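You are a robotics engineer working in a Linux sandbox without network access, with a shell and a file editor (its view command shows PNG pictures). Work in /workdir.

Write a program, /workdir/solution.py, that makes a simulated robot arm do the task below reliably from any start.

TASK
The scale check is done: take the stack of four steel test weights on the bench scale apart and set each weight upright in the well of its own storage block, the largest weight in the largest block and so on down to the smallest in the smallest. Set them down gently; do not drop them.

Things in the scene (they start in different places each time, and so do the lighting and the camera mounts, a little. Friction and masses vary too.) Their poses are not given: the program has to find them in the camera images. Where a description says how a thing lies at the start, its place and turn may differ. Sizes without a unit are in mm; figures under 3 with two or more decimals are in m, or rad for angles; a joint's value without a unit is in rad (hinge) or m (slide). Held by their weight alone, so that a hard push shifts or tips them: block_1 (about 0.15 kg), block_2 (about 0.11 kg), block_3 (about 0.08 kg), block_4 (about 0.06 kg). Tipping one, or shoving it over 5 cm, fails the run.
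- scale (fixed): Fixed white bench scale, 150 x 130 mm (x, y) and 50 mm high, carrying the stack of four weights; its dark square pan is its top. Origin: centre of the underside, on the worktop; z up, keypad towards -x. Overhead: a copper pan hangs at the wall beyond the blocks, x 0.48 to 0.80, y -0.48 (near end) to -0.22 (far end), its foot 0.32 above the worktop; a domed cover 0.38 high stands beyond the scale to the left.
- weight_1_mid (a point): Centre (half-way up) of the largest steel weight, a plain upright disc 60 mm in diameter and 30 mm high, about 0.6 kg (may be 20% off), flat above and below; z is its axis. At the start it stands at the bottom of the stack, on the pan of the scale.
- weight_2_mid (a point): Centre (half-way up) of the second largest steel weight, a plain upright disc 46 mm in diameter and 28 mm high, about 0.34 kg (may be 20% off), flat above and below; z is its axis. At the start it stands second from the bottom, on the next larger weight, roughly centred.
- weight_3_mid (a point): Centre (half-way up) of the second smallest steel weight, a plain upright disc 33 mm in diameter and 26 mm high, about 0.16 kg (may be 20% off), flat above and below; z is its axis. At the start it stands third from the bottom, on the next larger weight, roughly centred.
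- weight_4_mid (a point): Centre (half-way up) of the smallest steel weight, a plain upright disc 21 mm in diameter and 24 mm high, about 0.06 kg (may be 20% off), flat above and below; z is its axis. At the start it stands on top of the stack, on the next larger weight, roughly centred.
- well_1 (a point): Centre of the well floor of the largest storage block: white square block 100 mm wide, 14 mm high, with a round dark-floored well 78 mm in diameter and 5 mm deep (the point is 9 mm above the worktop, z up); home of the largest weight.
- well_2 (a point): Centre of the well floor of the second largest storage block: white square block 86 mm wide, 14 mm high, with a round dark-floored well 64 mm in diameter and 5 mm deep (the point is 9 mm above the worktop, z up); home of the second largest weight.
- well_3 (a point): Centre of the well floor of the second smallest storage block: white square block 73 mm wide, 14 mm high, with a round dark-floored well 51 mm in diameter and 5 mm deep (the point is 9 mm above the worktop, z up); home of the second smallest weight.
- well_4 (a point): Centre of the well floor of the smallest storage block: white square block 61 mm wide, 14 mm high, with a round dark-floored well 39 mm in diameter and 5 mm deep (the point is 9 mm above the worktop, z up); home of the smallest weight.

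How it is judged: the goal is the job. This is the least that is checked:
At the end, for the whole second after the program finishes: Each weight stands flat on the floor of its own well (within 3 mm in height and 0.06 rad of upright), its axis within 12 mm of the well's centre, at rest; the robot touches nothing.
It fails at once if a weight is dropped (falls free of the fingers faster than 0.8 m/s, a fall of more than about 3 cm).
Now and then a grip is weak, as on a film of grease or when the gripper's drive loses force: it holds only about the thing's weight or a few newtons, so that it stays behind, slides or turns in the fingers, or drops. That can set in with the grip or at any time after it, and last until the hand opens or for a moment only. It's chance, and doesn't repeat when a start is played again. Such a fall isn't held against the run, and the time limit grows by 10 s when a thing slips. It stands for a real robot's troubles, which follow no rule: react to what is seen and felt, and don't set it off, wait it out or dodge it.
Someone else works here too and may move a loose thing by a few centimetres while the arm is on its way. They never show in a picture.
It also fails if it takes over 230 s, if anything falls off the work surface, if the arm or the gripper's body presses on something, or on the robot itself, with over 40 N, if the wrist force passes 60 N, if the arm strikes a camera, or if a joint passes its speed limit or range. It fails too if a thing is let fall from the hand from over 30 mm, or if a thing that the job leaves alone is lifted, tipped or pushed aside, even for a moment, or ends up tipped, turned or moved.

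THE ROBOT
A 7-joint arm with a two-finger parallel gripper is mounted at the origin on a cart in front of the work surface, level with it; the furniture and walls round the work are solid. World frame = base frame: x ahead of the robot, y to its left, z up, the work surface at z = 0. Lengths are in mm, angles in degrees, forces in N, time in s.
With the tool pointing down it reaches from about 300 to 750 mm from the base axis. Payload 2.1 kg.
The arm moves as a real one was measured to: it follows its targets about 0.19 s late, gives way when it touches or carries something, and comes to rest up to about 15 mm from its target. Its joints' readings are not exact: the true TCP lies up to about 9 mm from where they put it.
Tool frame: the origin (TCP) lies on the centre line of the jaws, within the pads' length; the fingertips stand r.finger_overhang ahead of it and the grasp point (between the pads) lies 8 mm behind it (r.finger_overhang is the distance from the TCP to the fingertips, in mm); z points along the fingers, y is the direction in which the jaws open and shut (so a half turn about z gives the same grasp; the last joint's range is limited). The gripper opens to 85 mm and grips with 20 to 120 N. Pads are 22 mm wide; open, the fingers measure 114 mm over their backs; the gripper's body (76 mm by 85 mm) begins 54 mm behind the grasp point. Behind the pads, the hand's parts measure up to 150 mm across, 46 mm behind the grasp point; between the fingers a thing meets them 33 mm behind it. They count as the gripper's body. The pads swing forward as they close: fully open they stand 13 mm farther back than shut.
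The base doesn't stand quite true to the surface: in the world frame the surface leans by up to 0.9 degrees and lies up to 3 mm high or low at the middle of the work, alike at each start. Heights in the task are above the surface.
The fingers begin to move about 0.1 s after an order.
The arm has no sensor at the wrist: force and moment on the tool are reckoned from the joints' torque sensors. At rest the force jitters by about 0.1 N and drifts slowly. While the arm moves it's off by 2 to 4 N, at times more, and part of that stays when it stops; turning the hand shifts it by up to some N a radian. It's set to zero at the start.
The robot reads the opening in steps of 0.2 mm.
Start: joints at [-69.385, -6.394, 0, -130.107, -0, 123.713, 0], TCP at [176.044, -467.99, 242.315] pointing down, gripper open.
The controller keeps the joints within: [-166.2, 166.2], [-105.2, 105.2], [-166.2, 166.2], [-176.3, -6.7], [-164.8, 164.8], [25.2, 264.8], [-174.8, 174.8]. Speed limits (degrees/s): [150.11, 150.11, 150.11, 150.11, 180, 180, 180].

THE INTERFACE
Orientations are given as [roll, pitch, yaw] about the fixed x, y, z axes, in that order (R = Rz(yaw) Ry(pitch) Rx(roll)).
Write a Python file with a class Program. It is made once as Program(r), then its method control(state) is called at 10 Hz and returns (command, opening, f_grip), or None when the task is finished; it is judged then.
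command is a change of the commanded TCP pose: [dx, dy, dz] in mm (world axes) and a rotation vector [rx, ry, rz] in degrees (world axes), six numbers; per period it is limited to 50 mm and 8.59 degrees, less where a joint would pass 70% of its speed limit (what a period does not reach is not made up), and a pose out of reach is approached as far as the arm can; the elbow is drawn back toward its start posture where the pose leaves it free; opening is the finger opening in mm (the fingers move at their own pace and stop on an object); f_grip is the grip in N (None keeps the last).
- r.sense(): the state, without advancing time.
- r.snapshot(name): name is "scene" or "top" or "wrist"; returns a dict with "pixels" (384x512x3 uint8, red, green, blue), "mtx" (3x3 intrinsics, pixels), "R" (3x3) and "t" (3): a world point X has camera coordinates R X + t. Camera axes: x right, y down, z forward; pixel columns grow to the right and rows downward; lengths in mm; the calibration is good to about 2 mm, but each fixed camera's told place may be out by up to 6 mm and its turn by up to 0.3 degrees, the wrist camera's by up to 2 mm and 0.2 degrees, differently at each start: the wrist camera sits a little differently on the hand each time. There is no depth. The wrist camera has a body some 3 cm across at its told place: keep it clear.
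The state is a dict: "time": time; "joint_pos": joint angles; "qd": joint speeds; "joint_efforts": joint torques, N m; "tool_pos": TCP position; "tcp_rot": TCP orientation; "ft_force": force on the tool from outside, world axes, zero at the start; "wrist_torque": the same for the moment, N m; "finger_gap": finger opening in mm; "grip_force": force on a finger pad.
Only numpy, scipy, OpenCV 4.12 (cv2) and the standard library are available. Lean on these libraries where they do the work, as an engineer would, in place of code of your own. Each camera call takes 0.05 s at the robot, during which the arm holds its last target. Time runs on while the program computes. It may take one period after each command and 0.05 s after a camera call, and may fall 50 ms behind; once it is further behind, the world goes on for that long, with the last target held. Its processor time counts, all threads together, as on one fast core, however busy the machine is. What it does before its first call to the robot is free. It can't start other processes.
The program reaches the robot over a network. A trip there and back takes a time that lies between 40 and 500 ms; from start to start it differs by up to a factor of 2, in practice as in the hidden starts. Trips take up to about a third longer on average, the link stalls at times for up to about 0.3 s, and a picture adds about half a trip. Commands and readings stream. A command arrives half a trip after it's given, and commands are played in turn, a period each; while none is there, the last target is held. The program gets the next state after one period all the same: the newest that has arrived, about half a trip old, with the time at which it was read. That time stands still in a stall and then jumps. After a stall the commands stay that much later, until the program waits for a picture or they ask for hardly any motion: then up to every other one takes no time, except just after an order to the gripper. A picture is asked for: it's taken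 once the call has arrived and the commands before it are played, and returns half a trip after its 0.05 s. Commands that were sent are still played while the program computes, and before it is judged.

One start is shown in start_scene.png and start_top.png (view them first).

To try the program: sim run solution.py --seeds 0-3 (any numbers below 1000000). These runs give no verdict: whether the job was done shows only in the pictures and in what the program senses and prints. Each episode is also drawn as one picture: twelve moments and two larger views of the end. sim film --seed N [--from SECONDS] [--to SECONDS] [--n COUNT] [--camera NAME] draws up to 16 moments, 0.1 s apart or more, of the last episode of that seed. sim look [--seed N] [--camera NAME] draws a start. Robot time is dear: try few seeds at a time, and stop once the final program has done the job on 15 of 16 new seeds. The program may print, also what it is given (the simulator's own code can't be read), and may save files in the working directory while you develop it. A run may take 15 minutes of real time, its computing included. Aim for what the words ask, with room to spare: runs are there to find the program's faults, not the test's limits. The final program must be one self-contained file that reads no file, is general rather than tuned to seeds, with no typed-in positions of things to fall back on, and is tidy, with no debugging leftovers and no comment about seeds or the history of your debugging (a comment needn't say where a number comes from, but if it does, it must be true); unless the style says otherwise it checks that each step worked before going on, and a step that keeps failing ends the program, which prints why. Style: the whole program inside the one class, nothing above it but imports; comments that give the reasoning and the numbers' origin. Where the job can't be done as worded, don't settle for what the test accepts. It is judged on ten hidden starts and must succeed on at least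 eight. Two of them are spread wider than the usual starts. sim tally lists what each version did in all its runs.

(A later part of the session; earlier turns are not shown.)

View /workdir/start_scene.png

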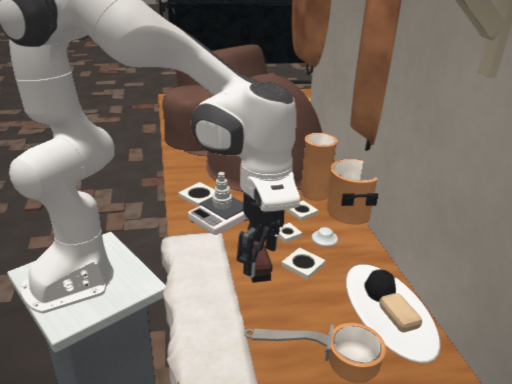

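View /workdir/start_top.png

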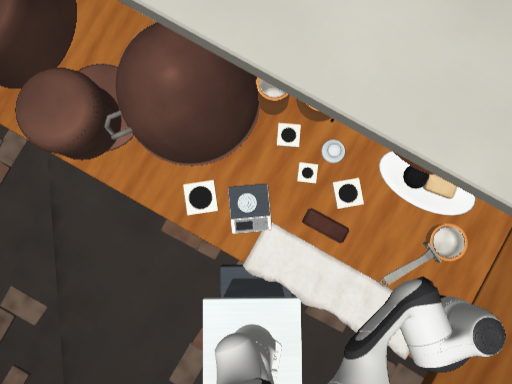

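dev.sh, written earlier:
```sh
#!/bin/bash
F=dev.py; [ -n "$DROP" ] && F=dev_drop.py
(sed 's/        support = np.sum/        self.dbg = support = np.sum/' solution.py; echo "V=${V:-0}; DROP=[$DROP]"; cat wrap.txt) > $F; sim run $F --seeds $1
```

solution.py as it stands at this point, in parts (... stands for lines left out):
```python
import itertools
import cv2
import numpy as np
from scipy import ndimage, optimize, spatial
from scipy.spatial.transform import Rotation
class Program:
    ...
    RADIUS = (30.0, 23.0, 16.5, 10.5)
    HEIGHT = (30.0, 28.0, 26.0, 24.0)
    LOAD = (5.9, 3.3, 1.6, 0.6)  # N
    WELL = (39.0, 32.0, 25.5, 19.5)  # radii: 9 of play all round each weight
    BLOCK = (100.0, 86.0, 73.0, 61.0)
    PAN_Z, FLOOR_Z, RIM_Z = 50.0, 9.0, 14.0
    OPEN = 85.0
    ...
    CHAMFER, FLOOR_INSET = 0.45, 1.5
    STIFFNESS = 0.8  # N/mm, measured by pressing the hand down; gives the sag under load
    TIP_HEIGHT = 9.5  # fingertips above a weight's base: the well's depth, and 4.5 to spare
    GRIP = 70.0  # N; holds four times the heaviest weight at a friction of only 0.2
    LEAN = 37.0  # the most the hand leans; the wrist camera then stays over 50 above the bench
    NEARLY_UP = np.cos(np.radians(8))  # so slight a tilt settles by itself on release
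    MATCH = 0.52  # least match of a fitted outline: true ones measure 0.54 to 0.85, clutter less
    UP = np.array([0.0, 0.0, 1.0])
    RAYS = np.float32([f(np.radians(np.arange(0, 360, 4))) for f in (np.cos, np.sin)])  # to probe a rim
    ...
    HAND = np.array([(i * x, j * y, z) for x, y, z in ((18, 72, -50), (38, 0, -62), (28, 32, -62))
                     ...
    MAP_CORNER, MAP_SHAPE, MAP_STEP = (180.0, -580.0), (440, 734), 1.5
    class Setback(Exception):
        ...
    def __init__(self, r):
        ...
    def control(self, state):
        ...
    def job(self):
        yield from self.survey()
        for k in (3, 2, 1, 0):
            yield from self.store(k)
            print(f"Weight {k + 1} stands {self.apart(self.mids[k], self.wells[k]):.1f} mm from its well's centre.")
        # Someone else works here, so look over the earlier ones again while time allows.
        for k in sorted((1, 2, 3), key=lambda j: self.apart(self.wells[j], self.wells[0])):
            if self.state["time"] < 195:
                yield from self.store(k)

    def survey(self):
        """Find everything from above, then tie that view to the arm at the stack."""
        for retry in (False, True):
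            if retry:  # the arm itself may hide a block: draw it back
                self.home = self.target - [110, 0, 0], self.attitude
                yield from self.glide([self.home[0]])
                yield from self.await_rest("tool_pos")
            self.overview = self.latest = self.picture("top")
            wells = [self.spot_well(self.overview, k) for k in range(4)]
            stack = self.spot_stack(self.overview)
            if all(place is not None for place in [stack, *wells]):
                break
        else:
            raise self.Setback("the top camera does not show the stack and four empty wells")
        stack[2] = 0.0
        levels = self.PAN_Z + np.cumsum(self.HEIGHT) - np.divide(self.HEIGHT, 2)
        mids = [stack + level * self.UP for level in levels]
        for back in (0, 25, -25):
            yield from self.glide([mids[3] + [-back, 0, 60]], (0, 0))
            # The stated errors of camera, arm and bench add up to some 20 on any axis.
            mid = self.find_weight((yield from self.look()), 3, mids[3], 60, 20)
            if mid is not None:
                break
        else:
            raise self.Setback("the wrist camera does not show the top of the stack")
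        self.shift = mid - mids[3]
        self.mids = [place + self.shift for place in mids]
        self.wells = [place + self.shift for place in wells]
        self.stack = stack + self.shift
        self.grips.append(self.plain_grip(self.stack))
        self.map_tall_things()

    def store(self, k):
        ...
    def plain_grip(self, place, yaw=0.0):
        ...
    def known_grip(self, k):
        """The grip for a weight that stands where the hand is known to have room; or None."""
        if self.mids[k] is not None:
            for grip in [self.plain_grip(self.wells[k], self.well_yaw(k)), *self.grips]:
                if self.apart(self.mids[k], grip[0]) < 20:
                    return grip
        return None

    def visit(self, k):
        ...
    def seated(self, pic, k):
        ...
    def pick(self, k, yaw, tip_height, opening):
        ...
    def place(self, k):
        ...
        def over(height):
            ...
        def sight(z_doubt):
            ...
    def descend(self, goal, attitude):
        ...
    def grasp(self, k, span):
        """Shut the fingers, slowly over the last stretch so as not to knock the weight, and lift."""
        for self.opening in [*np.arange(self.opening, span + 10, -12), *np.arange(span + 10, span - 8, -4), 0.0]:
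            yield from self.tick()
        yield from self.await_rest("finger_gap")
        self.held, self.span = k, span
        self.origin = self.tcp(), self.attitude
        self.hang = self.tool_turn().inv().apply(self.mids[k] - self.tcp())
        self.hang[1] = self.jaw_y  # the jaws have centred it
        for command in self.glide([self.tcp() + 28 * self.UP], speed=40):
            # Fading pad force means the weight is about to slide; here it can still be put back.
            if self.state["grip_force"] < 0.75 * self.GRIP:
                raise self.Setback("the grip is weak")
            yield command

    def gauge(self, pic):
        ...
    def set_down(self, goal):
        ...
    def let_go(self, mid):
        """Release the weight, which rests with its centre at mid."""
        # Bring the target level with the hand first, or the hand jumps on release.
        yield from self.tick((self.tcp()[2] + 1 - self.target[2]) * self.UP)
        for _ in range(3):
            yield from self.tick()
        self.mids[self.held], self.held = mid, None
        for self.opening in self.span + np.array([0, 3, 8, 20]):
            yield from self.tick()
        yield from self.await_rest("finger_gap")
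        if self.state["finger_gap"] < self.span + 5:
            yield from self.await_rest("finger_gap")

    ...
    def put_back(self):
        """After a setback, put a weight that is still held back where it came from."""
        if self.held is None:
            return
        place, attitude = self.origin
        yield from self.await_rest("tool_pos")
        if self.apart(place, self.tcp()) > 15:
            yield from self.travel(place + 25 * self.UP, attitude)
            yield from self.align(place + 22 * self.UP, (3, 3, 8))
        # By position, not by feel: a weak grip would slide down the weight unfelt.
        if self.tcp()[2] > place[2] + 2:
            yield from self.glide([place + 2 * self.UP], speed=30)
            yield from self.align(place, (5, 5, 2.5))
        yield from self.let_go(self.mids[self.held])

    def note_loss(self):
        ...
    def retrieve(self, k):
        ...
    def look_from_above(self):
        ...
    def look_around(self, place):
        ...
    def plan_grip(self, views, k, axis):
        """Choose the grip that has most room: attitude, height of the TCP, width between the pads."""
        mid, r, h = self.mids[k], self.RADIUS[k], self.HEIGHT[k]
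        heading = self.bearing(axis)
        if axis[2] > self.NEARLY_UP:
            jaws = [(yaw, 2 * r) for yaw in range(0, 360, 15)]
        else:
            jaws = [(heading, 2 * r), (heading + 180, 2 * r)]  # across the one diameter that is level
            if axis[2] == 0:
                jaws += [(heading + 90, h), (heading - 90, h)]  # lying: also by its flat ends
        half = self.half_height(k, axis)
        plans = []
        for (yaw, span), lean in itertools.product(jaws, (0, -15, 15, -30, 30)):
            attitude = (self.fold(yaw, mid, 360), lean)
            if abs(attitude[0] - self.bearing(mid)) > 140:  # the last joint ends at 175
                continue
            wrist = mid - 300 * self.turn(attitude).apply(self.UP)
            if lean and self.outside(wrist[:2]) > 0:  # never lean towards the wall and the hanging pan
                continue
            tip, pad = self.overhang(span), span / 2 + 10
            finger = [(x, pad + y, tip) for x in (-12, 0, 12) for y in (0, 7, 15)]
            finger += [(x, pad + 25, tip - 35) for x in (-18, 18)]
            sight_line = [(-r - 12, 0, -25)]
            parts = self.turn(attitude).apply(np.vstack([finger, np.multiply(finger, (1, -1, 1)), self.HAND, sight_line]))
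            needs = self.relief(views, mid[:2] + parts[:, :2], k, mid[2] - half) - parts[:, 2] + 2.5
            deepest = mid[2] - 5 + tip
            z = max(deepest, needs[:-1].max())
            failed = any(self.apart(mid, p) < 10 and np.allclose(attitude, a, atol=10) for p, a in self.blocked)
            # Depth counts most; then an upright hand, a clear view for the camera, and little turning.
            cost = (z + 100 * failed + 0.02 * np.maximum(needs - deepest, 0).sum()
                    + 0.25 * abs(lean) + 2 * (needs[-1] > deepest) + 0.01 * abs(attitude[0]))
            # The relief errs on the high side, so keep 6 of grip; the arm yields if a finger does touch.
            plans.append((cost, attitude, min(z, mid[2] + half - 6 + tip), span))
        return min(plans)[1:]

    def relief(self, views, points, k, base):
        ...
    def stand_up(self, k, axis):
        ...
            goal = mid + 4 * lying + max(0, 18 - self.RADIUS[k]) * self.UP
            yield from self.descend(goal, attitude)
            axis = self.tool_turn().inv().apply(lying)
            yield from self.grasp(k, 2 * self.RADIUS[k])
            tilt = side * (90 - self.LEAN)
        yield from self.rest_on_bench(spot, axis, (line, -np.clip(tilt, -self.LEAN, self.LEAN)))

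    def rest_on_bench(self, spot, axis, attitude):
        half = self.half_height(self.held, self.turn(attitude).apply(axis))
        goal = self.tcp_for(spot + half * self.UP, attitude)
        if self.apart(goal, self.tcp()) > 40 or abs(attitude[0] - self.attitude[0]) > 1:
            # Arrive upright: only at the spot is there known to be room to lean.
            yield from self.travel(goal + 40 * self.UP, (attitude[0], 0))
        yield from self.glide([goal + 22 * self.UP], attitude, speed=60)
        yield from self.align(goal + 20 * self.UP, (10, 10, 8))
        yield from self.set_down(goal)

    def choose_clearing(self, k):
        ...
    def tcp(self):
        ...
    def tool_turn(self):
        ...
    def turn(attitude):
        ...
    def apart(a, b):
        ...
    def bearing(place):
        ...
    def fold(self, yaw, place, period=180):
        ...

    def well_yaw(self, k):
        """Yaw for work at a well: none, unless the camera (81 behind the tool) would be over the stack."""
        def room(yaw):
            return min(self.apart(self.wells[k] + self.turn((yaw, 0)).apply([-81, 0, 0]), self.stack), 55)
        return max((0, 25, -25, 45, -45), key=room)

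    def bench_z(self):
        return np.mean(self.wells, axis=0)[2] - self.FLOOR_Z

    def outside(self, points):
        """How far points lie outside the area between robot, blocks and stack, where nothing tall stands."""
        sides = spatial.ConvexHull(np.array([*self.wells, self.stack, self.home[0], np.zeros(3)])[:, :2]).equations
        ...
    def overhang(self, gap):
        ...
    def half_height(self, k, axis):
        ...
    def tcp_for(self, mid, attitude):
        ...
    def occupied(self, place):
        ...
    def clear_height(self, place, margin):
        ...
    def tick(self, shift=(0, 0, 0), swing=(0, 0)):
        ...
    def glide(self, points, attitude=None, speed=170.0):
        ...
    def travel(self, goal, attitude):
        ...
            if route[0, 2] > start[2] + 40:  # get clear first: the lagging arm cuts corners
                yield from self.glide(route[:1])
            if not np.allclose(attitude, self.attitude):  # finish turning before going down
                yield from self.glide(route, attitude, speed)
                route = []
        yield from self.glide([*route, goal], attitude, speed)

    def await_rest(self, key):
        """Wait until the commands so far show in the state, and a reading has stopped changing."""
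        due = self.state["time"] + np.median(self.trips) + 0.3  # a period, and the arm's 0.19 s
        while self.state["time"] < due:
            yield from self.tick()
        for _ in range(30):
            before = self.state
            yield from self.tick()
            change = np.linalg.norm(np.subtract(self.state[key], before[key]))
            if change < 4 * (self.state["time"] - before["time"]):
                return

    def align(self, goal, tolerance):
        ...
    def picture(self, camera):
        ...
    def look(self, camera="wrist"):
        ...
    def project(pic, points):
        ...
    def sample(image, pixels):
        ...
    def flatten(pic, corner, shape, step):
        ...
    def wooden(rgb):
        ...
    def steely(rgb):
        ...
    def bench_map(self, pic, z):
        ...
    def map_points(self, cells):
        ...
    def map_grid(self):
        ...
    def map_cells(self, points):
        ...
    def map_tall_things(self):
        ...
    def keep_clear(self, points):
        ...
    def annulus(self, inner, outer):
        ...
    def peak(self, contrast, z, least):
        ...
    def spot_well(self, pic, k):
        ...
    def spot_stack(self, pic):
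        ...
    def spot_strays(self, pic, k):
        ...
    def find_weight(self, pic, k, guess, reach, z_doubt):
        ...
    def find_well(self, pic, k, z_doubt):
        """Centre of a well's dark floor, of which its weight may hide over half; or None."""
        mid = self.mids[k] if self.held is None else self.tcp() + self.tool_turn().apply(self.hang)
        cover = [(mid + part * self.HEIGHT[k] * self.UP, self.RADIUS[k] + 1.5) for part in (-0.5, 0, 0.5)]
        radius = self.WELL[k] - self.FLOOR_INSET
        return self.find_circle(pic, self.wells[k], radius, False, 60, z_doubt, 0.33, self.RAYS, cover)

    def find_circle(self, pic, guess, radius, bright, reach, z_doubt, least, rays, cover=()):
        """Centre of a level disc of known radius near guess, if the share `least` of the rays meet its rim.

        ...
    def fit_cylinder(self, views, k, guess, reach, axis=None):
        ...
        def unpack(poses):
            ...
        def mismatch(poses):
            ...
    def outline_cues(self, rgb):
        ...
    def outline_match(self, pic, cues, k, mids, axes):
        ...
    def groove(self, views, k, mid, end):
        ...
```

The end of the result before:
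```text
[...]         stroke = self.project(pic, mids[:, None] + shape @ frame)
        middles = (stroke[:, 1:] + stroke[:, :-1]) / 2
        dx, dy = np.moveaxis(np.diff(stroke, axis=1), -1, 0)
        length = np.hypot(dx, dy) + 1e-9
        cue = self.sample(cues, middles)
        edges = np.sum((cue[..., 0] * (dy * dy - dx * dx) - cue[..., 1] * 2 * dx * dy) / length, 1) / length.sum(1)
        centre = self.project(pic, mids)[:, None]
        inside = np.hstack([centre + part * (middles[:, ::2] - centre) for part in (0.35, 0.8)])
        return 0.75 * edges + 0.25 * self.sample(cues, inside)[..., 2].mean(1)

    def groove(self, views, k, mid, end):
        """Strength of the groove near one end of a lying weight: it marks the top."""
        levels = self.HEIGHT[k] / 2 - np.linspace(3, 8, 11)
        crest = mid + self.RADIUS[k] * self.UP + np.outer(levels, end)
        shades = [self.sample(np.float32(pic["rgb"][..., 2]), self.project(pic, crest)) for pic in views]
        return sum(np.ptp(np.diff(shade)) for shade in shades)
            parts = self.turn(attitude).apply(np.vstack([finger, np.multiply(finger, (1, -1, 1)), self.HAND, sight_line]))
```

```bash
cd /workdir; python3 - <<'E'
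exec(open('ed.py').read())
sect("        # By position, not by feel","        yield from self.let_go(self.mids[self.held])",'''        # Stop at the old height, as a weak grip would slide down the weight unfelt; or sooner,
        # if the weight now hangs lower and holds the hand up (10 is more than friction does).
        for most in (30, 5, 5, 5, 5):
            height = self.tcp()[2] - place[2]
            if height < 2.5 or self.target[2] < self.tcp()[2] - 10:
                break
            for _ in range(round(min(height, most) / 2.5)):
                yield from self.tick(-2.5 * self.UP)
            yield from self.await_rest("tool_pos")
''')
rep('''        if self.mids[k] is not None:
            for grip in [self.plain_grip(self.wells[k], self.well_yaw(k)), *self.grips]:
                if self.apart(self.mids[k], grip[0]) < 20:
                    return grip
        return None
''','''        mid = self.mids[k]
        if mid is None:
            return None
        if self.apart(mid, self.stack) < 60 and abs(mid[2] - self.stack[2] - self.level(k)) < 8:
            return self.plain_grip(mid)  # on top of the stack, even if that has been nudged
        grips = [self.plain_grip(self.wells[k], self.well_yaw(k)), *self.grips]
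        return next((grip for grip in grips if self.apart(mid, grip[0]) < 20), None)
''')
rep('''        levels = self.PAN_Z + np.cumsum(self.HEIGHT) - np.divide(self.HEIGHT, 2)
        mids = [stack + level * self.UP for level in levels]
''','''        mids = [stack + self.level(k) * self.UP for k in range(4)]
''')
rep("        self.grips.append(self.plain_grip(self.stack))\n","")
rep('''    def bench_z(self):''','''    def level(self, k):
        """Height of a weight's centre above the bench while it is in the stack."""
        return self.PAN_Z + sum(self.HEIGHT[:k]) + self.HEIGHT[k] / 2

    def bench_z(self):''')
rep('''        for self.opening in [*np.arange(self.opening, span + 10, -12), *np.arange(span + 10, span - 8, -4), 0.0]:
            yield from self.tick()
        yield from self.await_rest("finger_gap")
''','''        near = span + 10
        yield from self.move_fingers([*np.arange(self.opening, near, -12), *np.arange(near, span - 8, -4), 0.0])
''')
rep('''        for self.opening in self.span + np.array([0, 3, 8, 20]):
            yield from self.tick()
        yield from self.await_rest("finger_gap")
        if self.state["finger_gap"] < self.span + 5:
''','''        yield from self.move_fingers(self.span + np.array([0, 3, 8, 20]))
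        if self.state["finger_gap"] < self.span + 5:  # the order is late after a stall of the link
''')
rep('''    def await_rest(''','''    def move_fingers(self, openings):
        """Order the openings one a period, and wait for the fingers to stop."""
        for opening in openings:
            self.opening = opening
            yield from self.tick()
        yield from self.await_rest("finger_gap")

    def await_rest(''')
rep('''            parts = self.turn(attitude).apply(np.vstack([finger, np.multiply(finger, (1, -1, 1)), self.HAND, sight_line]))
''','''            parts = np.vstack([finger, np.multiply(finger, (1, -1, 1)), self.HAND, sight_line])
            parts = self.turn(attitude).apply(parts)
''')
rep('self.state["time"] < 195','self.state["time"] < 185')
rep('''    def rest_on_bench(self, spot, axis, attitude):
''','''    def rest_on_bench(self, spot, axis, attitude):
        """Set the held weight down at a spot, with the hand in the given attitude."""
''')
save()
E
sim run solution.py --seeds 200-207
```

```text
seed 200: ran (150.85 s, 0.53 s of it while the program computed)
  peaks (forces smoothed over 0.04 s; joint_speed as a share of its limit): {'wrist_N': 9.51, 'joint_speed': 0.25}
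  printed:
    Weight 4 stands 0.9 mm from its well's centre.
    Weight 3 stands 0.8 mm from its well's centre.
    Weight 2 stands 2.0 mm from its well's centre.
    Weight 1: it slid in the fingers.
    Weight 1 stands 0.6 mm from its well's centre.
    All four weights stand in their wells.
seed 201: ran (132.2 s, 0.48 s of it while the program computed)
  peaks (forces smoothed over 0.04 s; joint_speed as a share of its limit): {'wrist_N': 7.99, 'joint_speed': 0.24}
  printed:
    Weight 4 stands 1.3 mm from its well's centre.
    Weight 3 stands 0.6 mm from its well's centre.
    Weight 2 stands 1.1 mm from its well's centre.
    Weight 1 stands 1.7 mm from its well's centre.
    All four weights stand in their wells.
seed 202: ran (131.77 s, 0.48 s of it while the program computed)
  peaks (forces smoothed over 0.04 s; joint_speed as a share of its limit): {'wrist_N': 9.04, 'joint_speed': 0.25}
  printed:
    Weight 4 stands 0.5 mm from its well's centre.
    Weight 3 stands 1.5 mm from its well's centre.
    Weight 2: the grip is weak.
    Weight 2: the grip is weak.
    Weight 2 stands 2.0 mm from its well's centre.
    Weight 1 stands 0.6 mm from its well's centre.
    All four weights stand in their wells.
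seed 203: ran (128.12 s, 0.49 s of it while the program computed)
  peaks (forces smoothed over 0.04 s; joint_speed as a share of its limit): {'wrist_N': 7.74, 'joint_speed': 0.22}; upsets: ['block_1 was moved 23 mm at 102.2 s']
  printed:
    Weight 4 stands 0.3 mm from its well's centre.
    Weight 3 stands 0.9 mm from its well's centre.
    Weight 2 stands 1.6 mm from its well's centre.
    Weight 1 stands 2.8 mm from its well's centre.
    All four weights stand in their wells.
seed 204: ran (121.55 s, 0.45 s of it while the program computed)
  peaks (forces smoothed over 0.04 s; joint_speed as a share of its limit): {'wrist_N': 7.96, 'joint_speed': 0.3}
  printed:
    Weight 4 stands 0.7 mm from its well's centre.
    Weight 3 stands 0.1 mm from its well's centre.
    Weight 2 stands 1.9 mm from its well's centre.
    Weight 1 stands 4.2 mm from its well's centre.
    All four weights stand in their wells.
seed 205: ran (155.08 s, 1.58 s of it while the program computed)
  peaks (forces smoothed over 0.04 s; joint_speed as a share of its limit): {'wrist_N': 6.59, 'joint_speed': 0.2}; upsets: ['block_1 was moved 21 mm at 31.1 s']
  printed:
    Weight 4 stands 1.3 mm from its well's centre.
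    Weight 3: the grip is weak.
    Weight 3: the grip is weak.
    Weight 3: it is no longer where it was.
    Weight 3: it is no longer where it was.
    Weight 3: it is no longer where it was.
    Weight 3: it is no longer where it was.
    Weight 3: it is no longer where it was.
    Giving up: weight 3 keeps failing: it is no longer where it was.
seed 206: ran (123.42 s, 0.47 s of it while the program computed)
  peaks (forces smoothed over 0.04 s; joint_speed as a share of its limit): {'wrist_N': 8.31, 'joint_speed': 0.21}; upsets: ['block_1 was moved 22 mm at 90.9 s']
  printed:
    Weight 4 stands 0.5 mm from its well's centre.
    Weight 3 stands 0.9 mm from its well's centre.
    Weight 2 stands 2.7 mm from its well's centre.
    Weight 1 stands 2.1 mm from its well's centre.
    All four weights stand in their wells.
seed 207: ran (131.84 s, 0.47 s of it while the program computed)
  peaks (forces smoothed over 0.04 s; joint_speed as a share of its limit): {'wrist_N': 7.88, 'joint_speed': 0.26}; upsets: ['block_1 was moved 16 mm at 3.2 s']
  printed:
    Weight 4 stands 0.2 mm from its well's centre.
    Weight 3 stands 1.2 mm from its well's centre.
    Weight 2: the grip is weak.
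    Weight 2 stands 2.3 mm from its well's centre.
    Weight 1 stands 1.4 mm from its well's centre.
    All four weights stand in their wells.
seed 200 drawn, picture: /workdir/pics/film_44_200.png
seed 201 drawn, picture: /workdir/pics/film_44_201.png
seed 202 drawn, picture: /workdir/pics/film_44_202.png
seed 203 drawn, picture: /workdir/pics/film_44_203.png
seed 204 drawn, picture: /workdir/pics/film_44_204.png
seed 205 drawn, picture: /workdir/pics/film_44_205.png
seed 206 drawn, picture: /workdir/pics/film_44_206.png
seed 207 drawn, picture: /workdir/pics/film_44_207.png
8 run
```

```bash
cd /workdir; sim film --seed 205 --from 36 --to 81 --n 16 --camera wrist
```

View /workdir/pics/film_44_205.png

```text
picture: /workdir/pics/part_1_205.png
```

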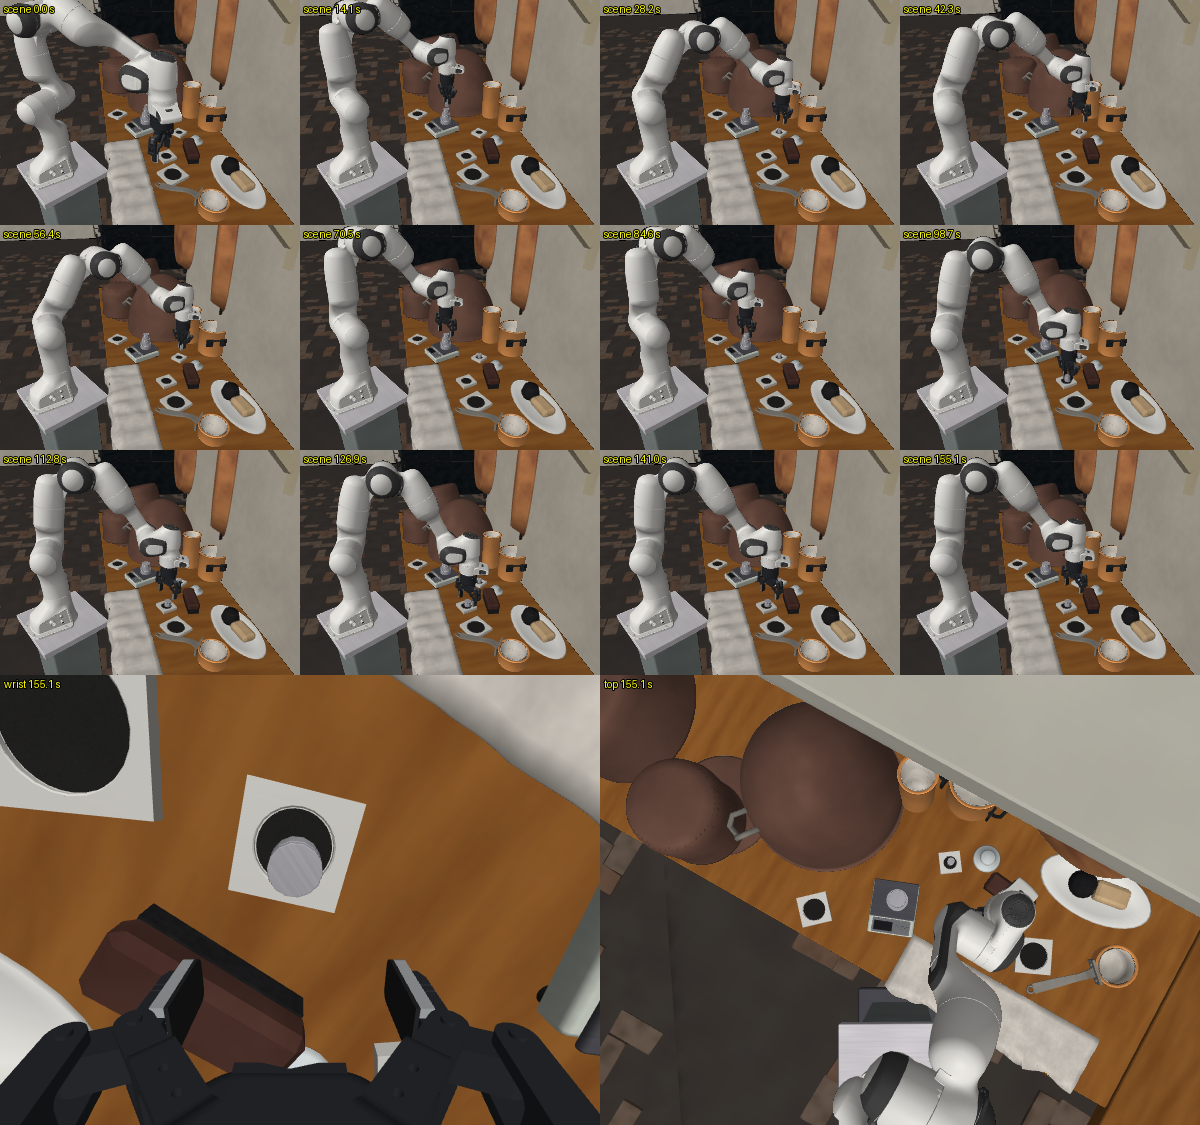

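```bash
cd /workdir; V=1 ./dev.sh 205 | tee o.txt | head -90
```

```text
seed 205: ran (163.65 s, 1.62 s of it while the program computed)
  peaks (forces smoothed over 0.04 s; joint_speed as a share of its limit): {'wrist_N': 7.08, 'joint_speed': 0.23}; upsets: ['block_1 was moved 21 mm at 31.1 s']
  printed:
    tag 718
    5.3 pic 1 top 10.05 [493.5 -14.5 158. ] [499.2 -25.7 159.6] [ 11.9 -12.2 -45.5] 0.90
    6.8 pic 2 top 10.05 [499.2 -25.7 159.6] [499.1 -25.8 159.1] [  6.   -1.9 -34.2] 0.89
    10.8 pic 3 top 10.05 [499.1 -25.8 159.1] [498.9 -25.4 158. ] [-1.7  0.8  1.6] 0.98
    14.9 pic 4 top 10.05 [502.3 -25.7 178.7] [501.4 -27.2 180.6] [-2.9 -1.4  3.1] 0.98
    18.2 pic 5 top 10.05 [ 614.8 -173.9   88.8] [ 615.6 -174.3   87.5] [-2.4 -1.9  1.9] 0.98
    18.2 pic 5 well 18.0 [ 611.7 -174.2   10.6] [ 606.2 -174.9    4.4] [-11.8  -2.5 -81.2] 1.00
    21.0 pic 6 top 10.05 [ 604.  -174.5   48.3] [ 604.3 -174.2   48.2] [-2.2 -1.5  1.7] 0.95
    21.0 pic 6 well 18.0 [ 606.2 -174.9    4.4] [ 606.  -173.9    4. ] [ -0.4  -1.2 -42.4] 0.60
    26.0 set down 4 [ 603.8 -173.4   19. ]
    27.3 pic 7 top 10.05 [ 603.8 -173.4   28. ] None None 0.34
    29.1 pic 8 top 10.05 [ 603.8 -173.4   28. ] None None 0.39
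    34.2 strays [ 611.7 -175.7   21.6] [ 334.2 -442.7   21.6] [ 606.  -173.9    4. ] [499.2 -25.7   1.6]
    43.0 cyl pic 12 [ 611.7 -175.7   43.6] [ 607.3 -174.7   13.5] [  1.7   0.1 100. ] 0.74
    43.0 grip [ 0.   0.  22.1 21. ]
    50.8 pic 13 top 10.05 [ 607.3 -174.7   25.5] None None 0.00
    54.3 pic 14 top 10.05 [ 614.7 -177.8   45.7] [ 611.8 -177.7   52.4] [-3.4 -1.4  9.5] 0.98
    55.9 pic 15 top 10.05 [ 616.7 -175.4   78.6] [ 616.4 -175.3   78.5] [-3.7 -1.3  9.3] 0.98
    55.9 pic 15 well 18.0 [ 606.  -173.9    4. ] [ 605.6 -174.3    5.6] [-14.5  -0.3 -63.5] 1.00
    58.8 pic 16 top 10.05 [ 603.3 -174.2   49.2] None None 0.98
    58.8 pic 16 well 18.0 [ 605.6 -174.3    5.6] [ 605.8 -173.6    4.6] [ -1.3  -0.6 -35.1] 0.56
    64.1 set down 4 [ 603.1 -173.9   20.1]
    65.4 pic 17 top 10.05 [ 603.1 -173.9   28.6] None None 0.40
    67.3 pic 18 top 10.05 [ 603.1 -173.9   28.6] [ 606.  -175.6   28.6] [-34.1   0.3 -48.1] 0.42
    67.3 pic 18 well 18.0 [ 605.8 -173.6    4.6] [ 606.2 -174.8    4.6] [-33.9   1.1 -72.1] 0.77
    67.3 seated 4 [-0.3 -0.8  0. ]
    Weight 4 stands 0.8 mm from its well's centre.
    70.2 pic 19 top 16.05 [499.2 -25.7 135.6] [500.  -24.5 132.2] [  0.    4.3 -35.1] 0.84
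    74.5 pic 20 top 16.05 [500.  -24.5 132.2] [499.2 -23.6 132.6] [ 1.  -0.5  7.3] 0.97
    78.4 pic 21 top 16.05 [501.4 -27.3 152.7] [491.4 -26.9 165.6] [-9.6 -1.  19.7] 0.72
    82.2 pic 22 top 16.05 [ 417.4 -271.2   90.6] [ 418.5 -271.5   89. ] [-8.4 -1.2 18.4] 0.87
    82.2 pic 22 well 24.0 [ 413.7 -274.7   10.6] [ 407.  -272.8    3.3] [-19.9  -2.5 -67.4] 0.76
    85.1 pic 23 top 16.05 [ 405.2 -270.5   48.8] [ 405.  -270.5   49.2] [-8.7 -1.2 18.9] 0.81
    85.1 pic 23 well 24.0 [ 407.  -272.8    3.3] [ 406.8 -271.8    3.1] [ -6.8  -2.4 -27.3] 0.57
    89.0 set down 3 [ 405.6 -270.5   29.3]
    90.4 pic 24 top 16.05 [ 405.6 -270.5   29.1] [ 416.  -271.2   29.1] [  4.7  -0.1 -28.5] 0.77
    90.4 pic 24 well 24.0 [ 406.8 -271.8    3.1] [ 407.  -272.     3.1] [ -4.3  -0.8 -54.5] 0.70
    94.6 pic 25 top 16.05 [ 416.  -271.2   29.1] None None 0.00
    Weight 3: it is no longer where it was.
    95.7 pic 26 top 16.05 [ 416.  -271.2   29.1] None None 0.00
    97.3 pic 27 top 16.05 [ 416.  -271.2   29.1] None None 0.00
    98.9 pic 28 top 16.05 [ 416.  -271.2   29.1] [ 414.8 -272.    32.3] [-39.5  -1.2 -45.5] 0.66
    104.6 pic 29 top 16.05 [ 414.8 -272.    32.3] None None 0.00
    Weight 3: it is no longer where it was.
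    105.7 pic 30 top 16.05 [ 414.8 -272.    32.3] None None 0.00
    107.3 pic 31 top 16.05 [ 414.8 -272.    32.3] None None 0.00
    108.9 pic 32 top 16.05 [ 414.8 -272.    32.3] [ 415.  -272.1   31.9] [-38.1  -1.6 -49.1] 0.68
    115.3 pic 33 top 16.05 [ 415.  -272.1   31.9] None None 0.00
    Weight 3: it is no longer where it was.
    116.4 pic 34 top 16.05 [ 415.  -272.1   31.9] None None 0.00
    117.9 pic 35 top 16.05 [ 415.  -272.1   31.9] None None 0.00
    119.7 pic 36 top 16.05 [ 415.  -272.1   31.9] [ 414.9 -272.2   32.2] [-38.7  -2.8 -48.4] 0.67
    125.3 pic 37 top 16.05 [ 414.9 -272.2   32.2] None None 0.00
    Weight 3: it is no longer where it was.
    126.4 pic 38 top 16.05 [ 414.9 -272.2   32.2] None None 0.00
    128.0 pic 39 top 16.05 [ 414.9 -272.2   32.2] None None 0.00
    129.7 pic 40 top 16.05 [ 414.9 -272.2   32.2] [ 414.8 -272.1   32.6] [-38.4  -1.6 -48.3] 0.67
    136.2 pic 41 top 16.05 [ 414.8 -272.1   32.6] None None 0.00
    Weight 3: it is no longer where it was.
    137.3 pic 42 top 16.05 [ 414.8 -272.1   32.6] None None 0.00
    138.9 pic 43 top 16.05 [ 414.8 -272.1   32.6] None None 0.00
    140.5 pic 44 top 16.05 [ 414.8 -272.1   32.6] [ 414.9 -272.1   32.2] [-38.2  -1.7 -49. ] 0.67
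    146.9 pic 45 top 16.05 [ 414.9 -272.1   32.2] None None 0.00
    Weight 3: it is no longer where it was.
    147.8 pic 46 top 16.05 [ 414.9 -272.1   32.2] None None 0.00
    149.5 pic 47 top 16.05 [ 414.9 -272.1   32.2] None None 0.00
    151.2 pic 48 top 16.05 [ 414.9 -272.1   32.2] [ 415.2 -272.1   31.4] [-37.9  -1.6 -49.6] 0.72
    157.6 pic 49 top 16.05 [ 415.2 -272.1   31.4] None None 0.00
    Weight 3: it is no longer where it was.
    158.7 pic 50 top 16.05 [ 415.2 -272.1   31.4] None None 0.00
    160.2 pic 51 top 16.05 [ 415.2 -272.1   31.4] None None 0.00
    162.1 pic 52 top 16.05 [ 415.2 -272.1   31.4] None None 0.62
    Giving up: weight 3 keeps failing: it is no longer where it was.
    162.1 end trip 0.33
seed 205 drawn, picture: /workdir/pics/film_45_205.png
1 run
```

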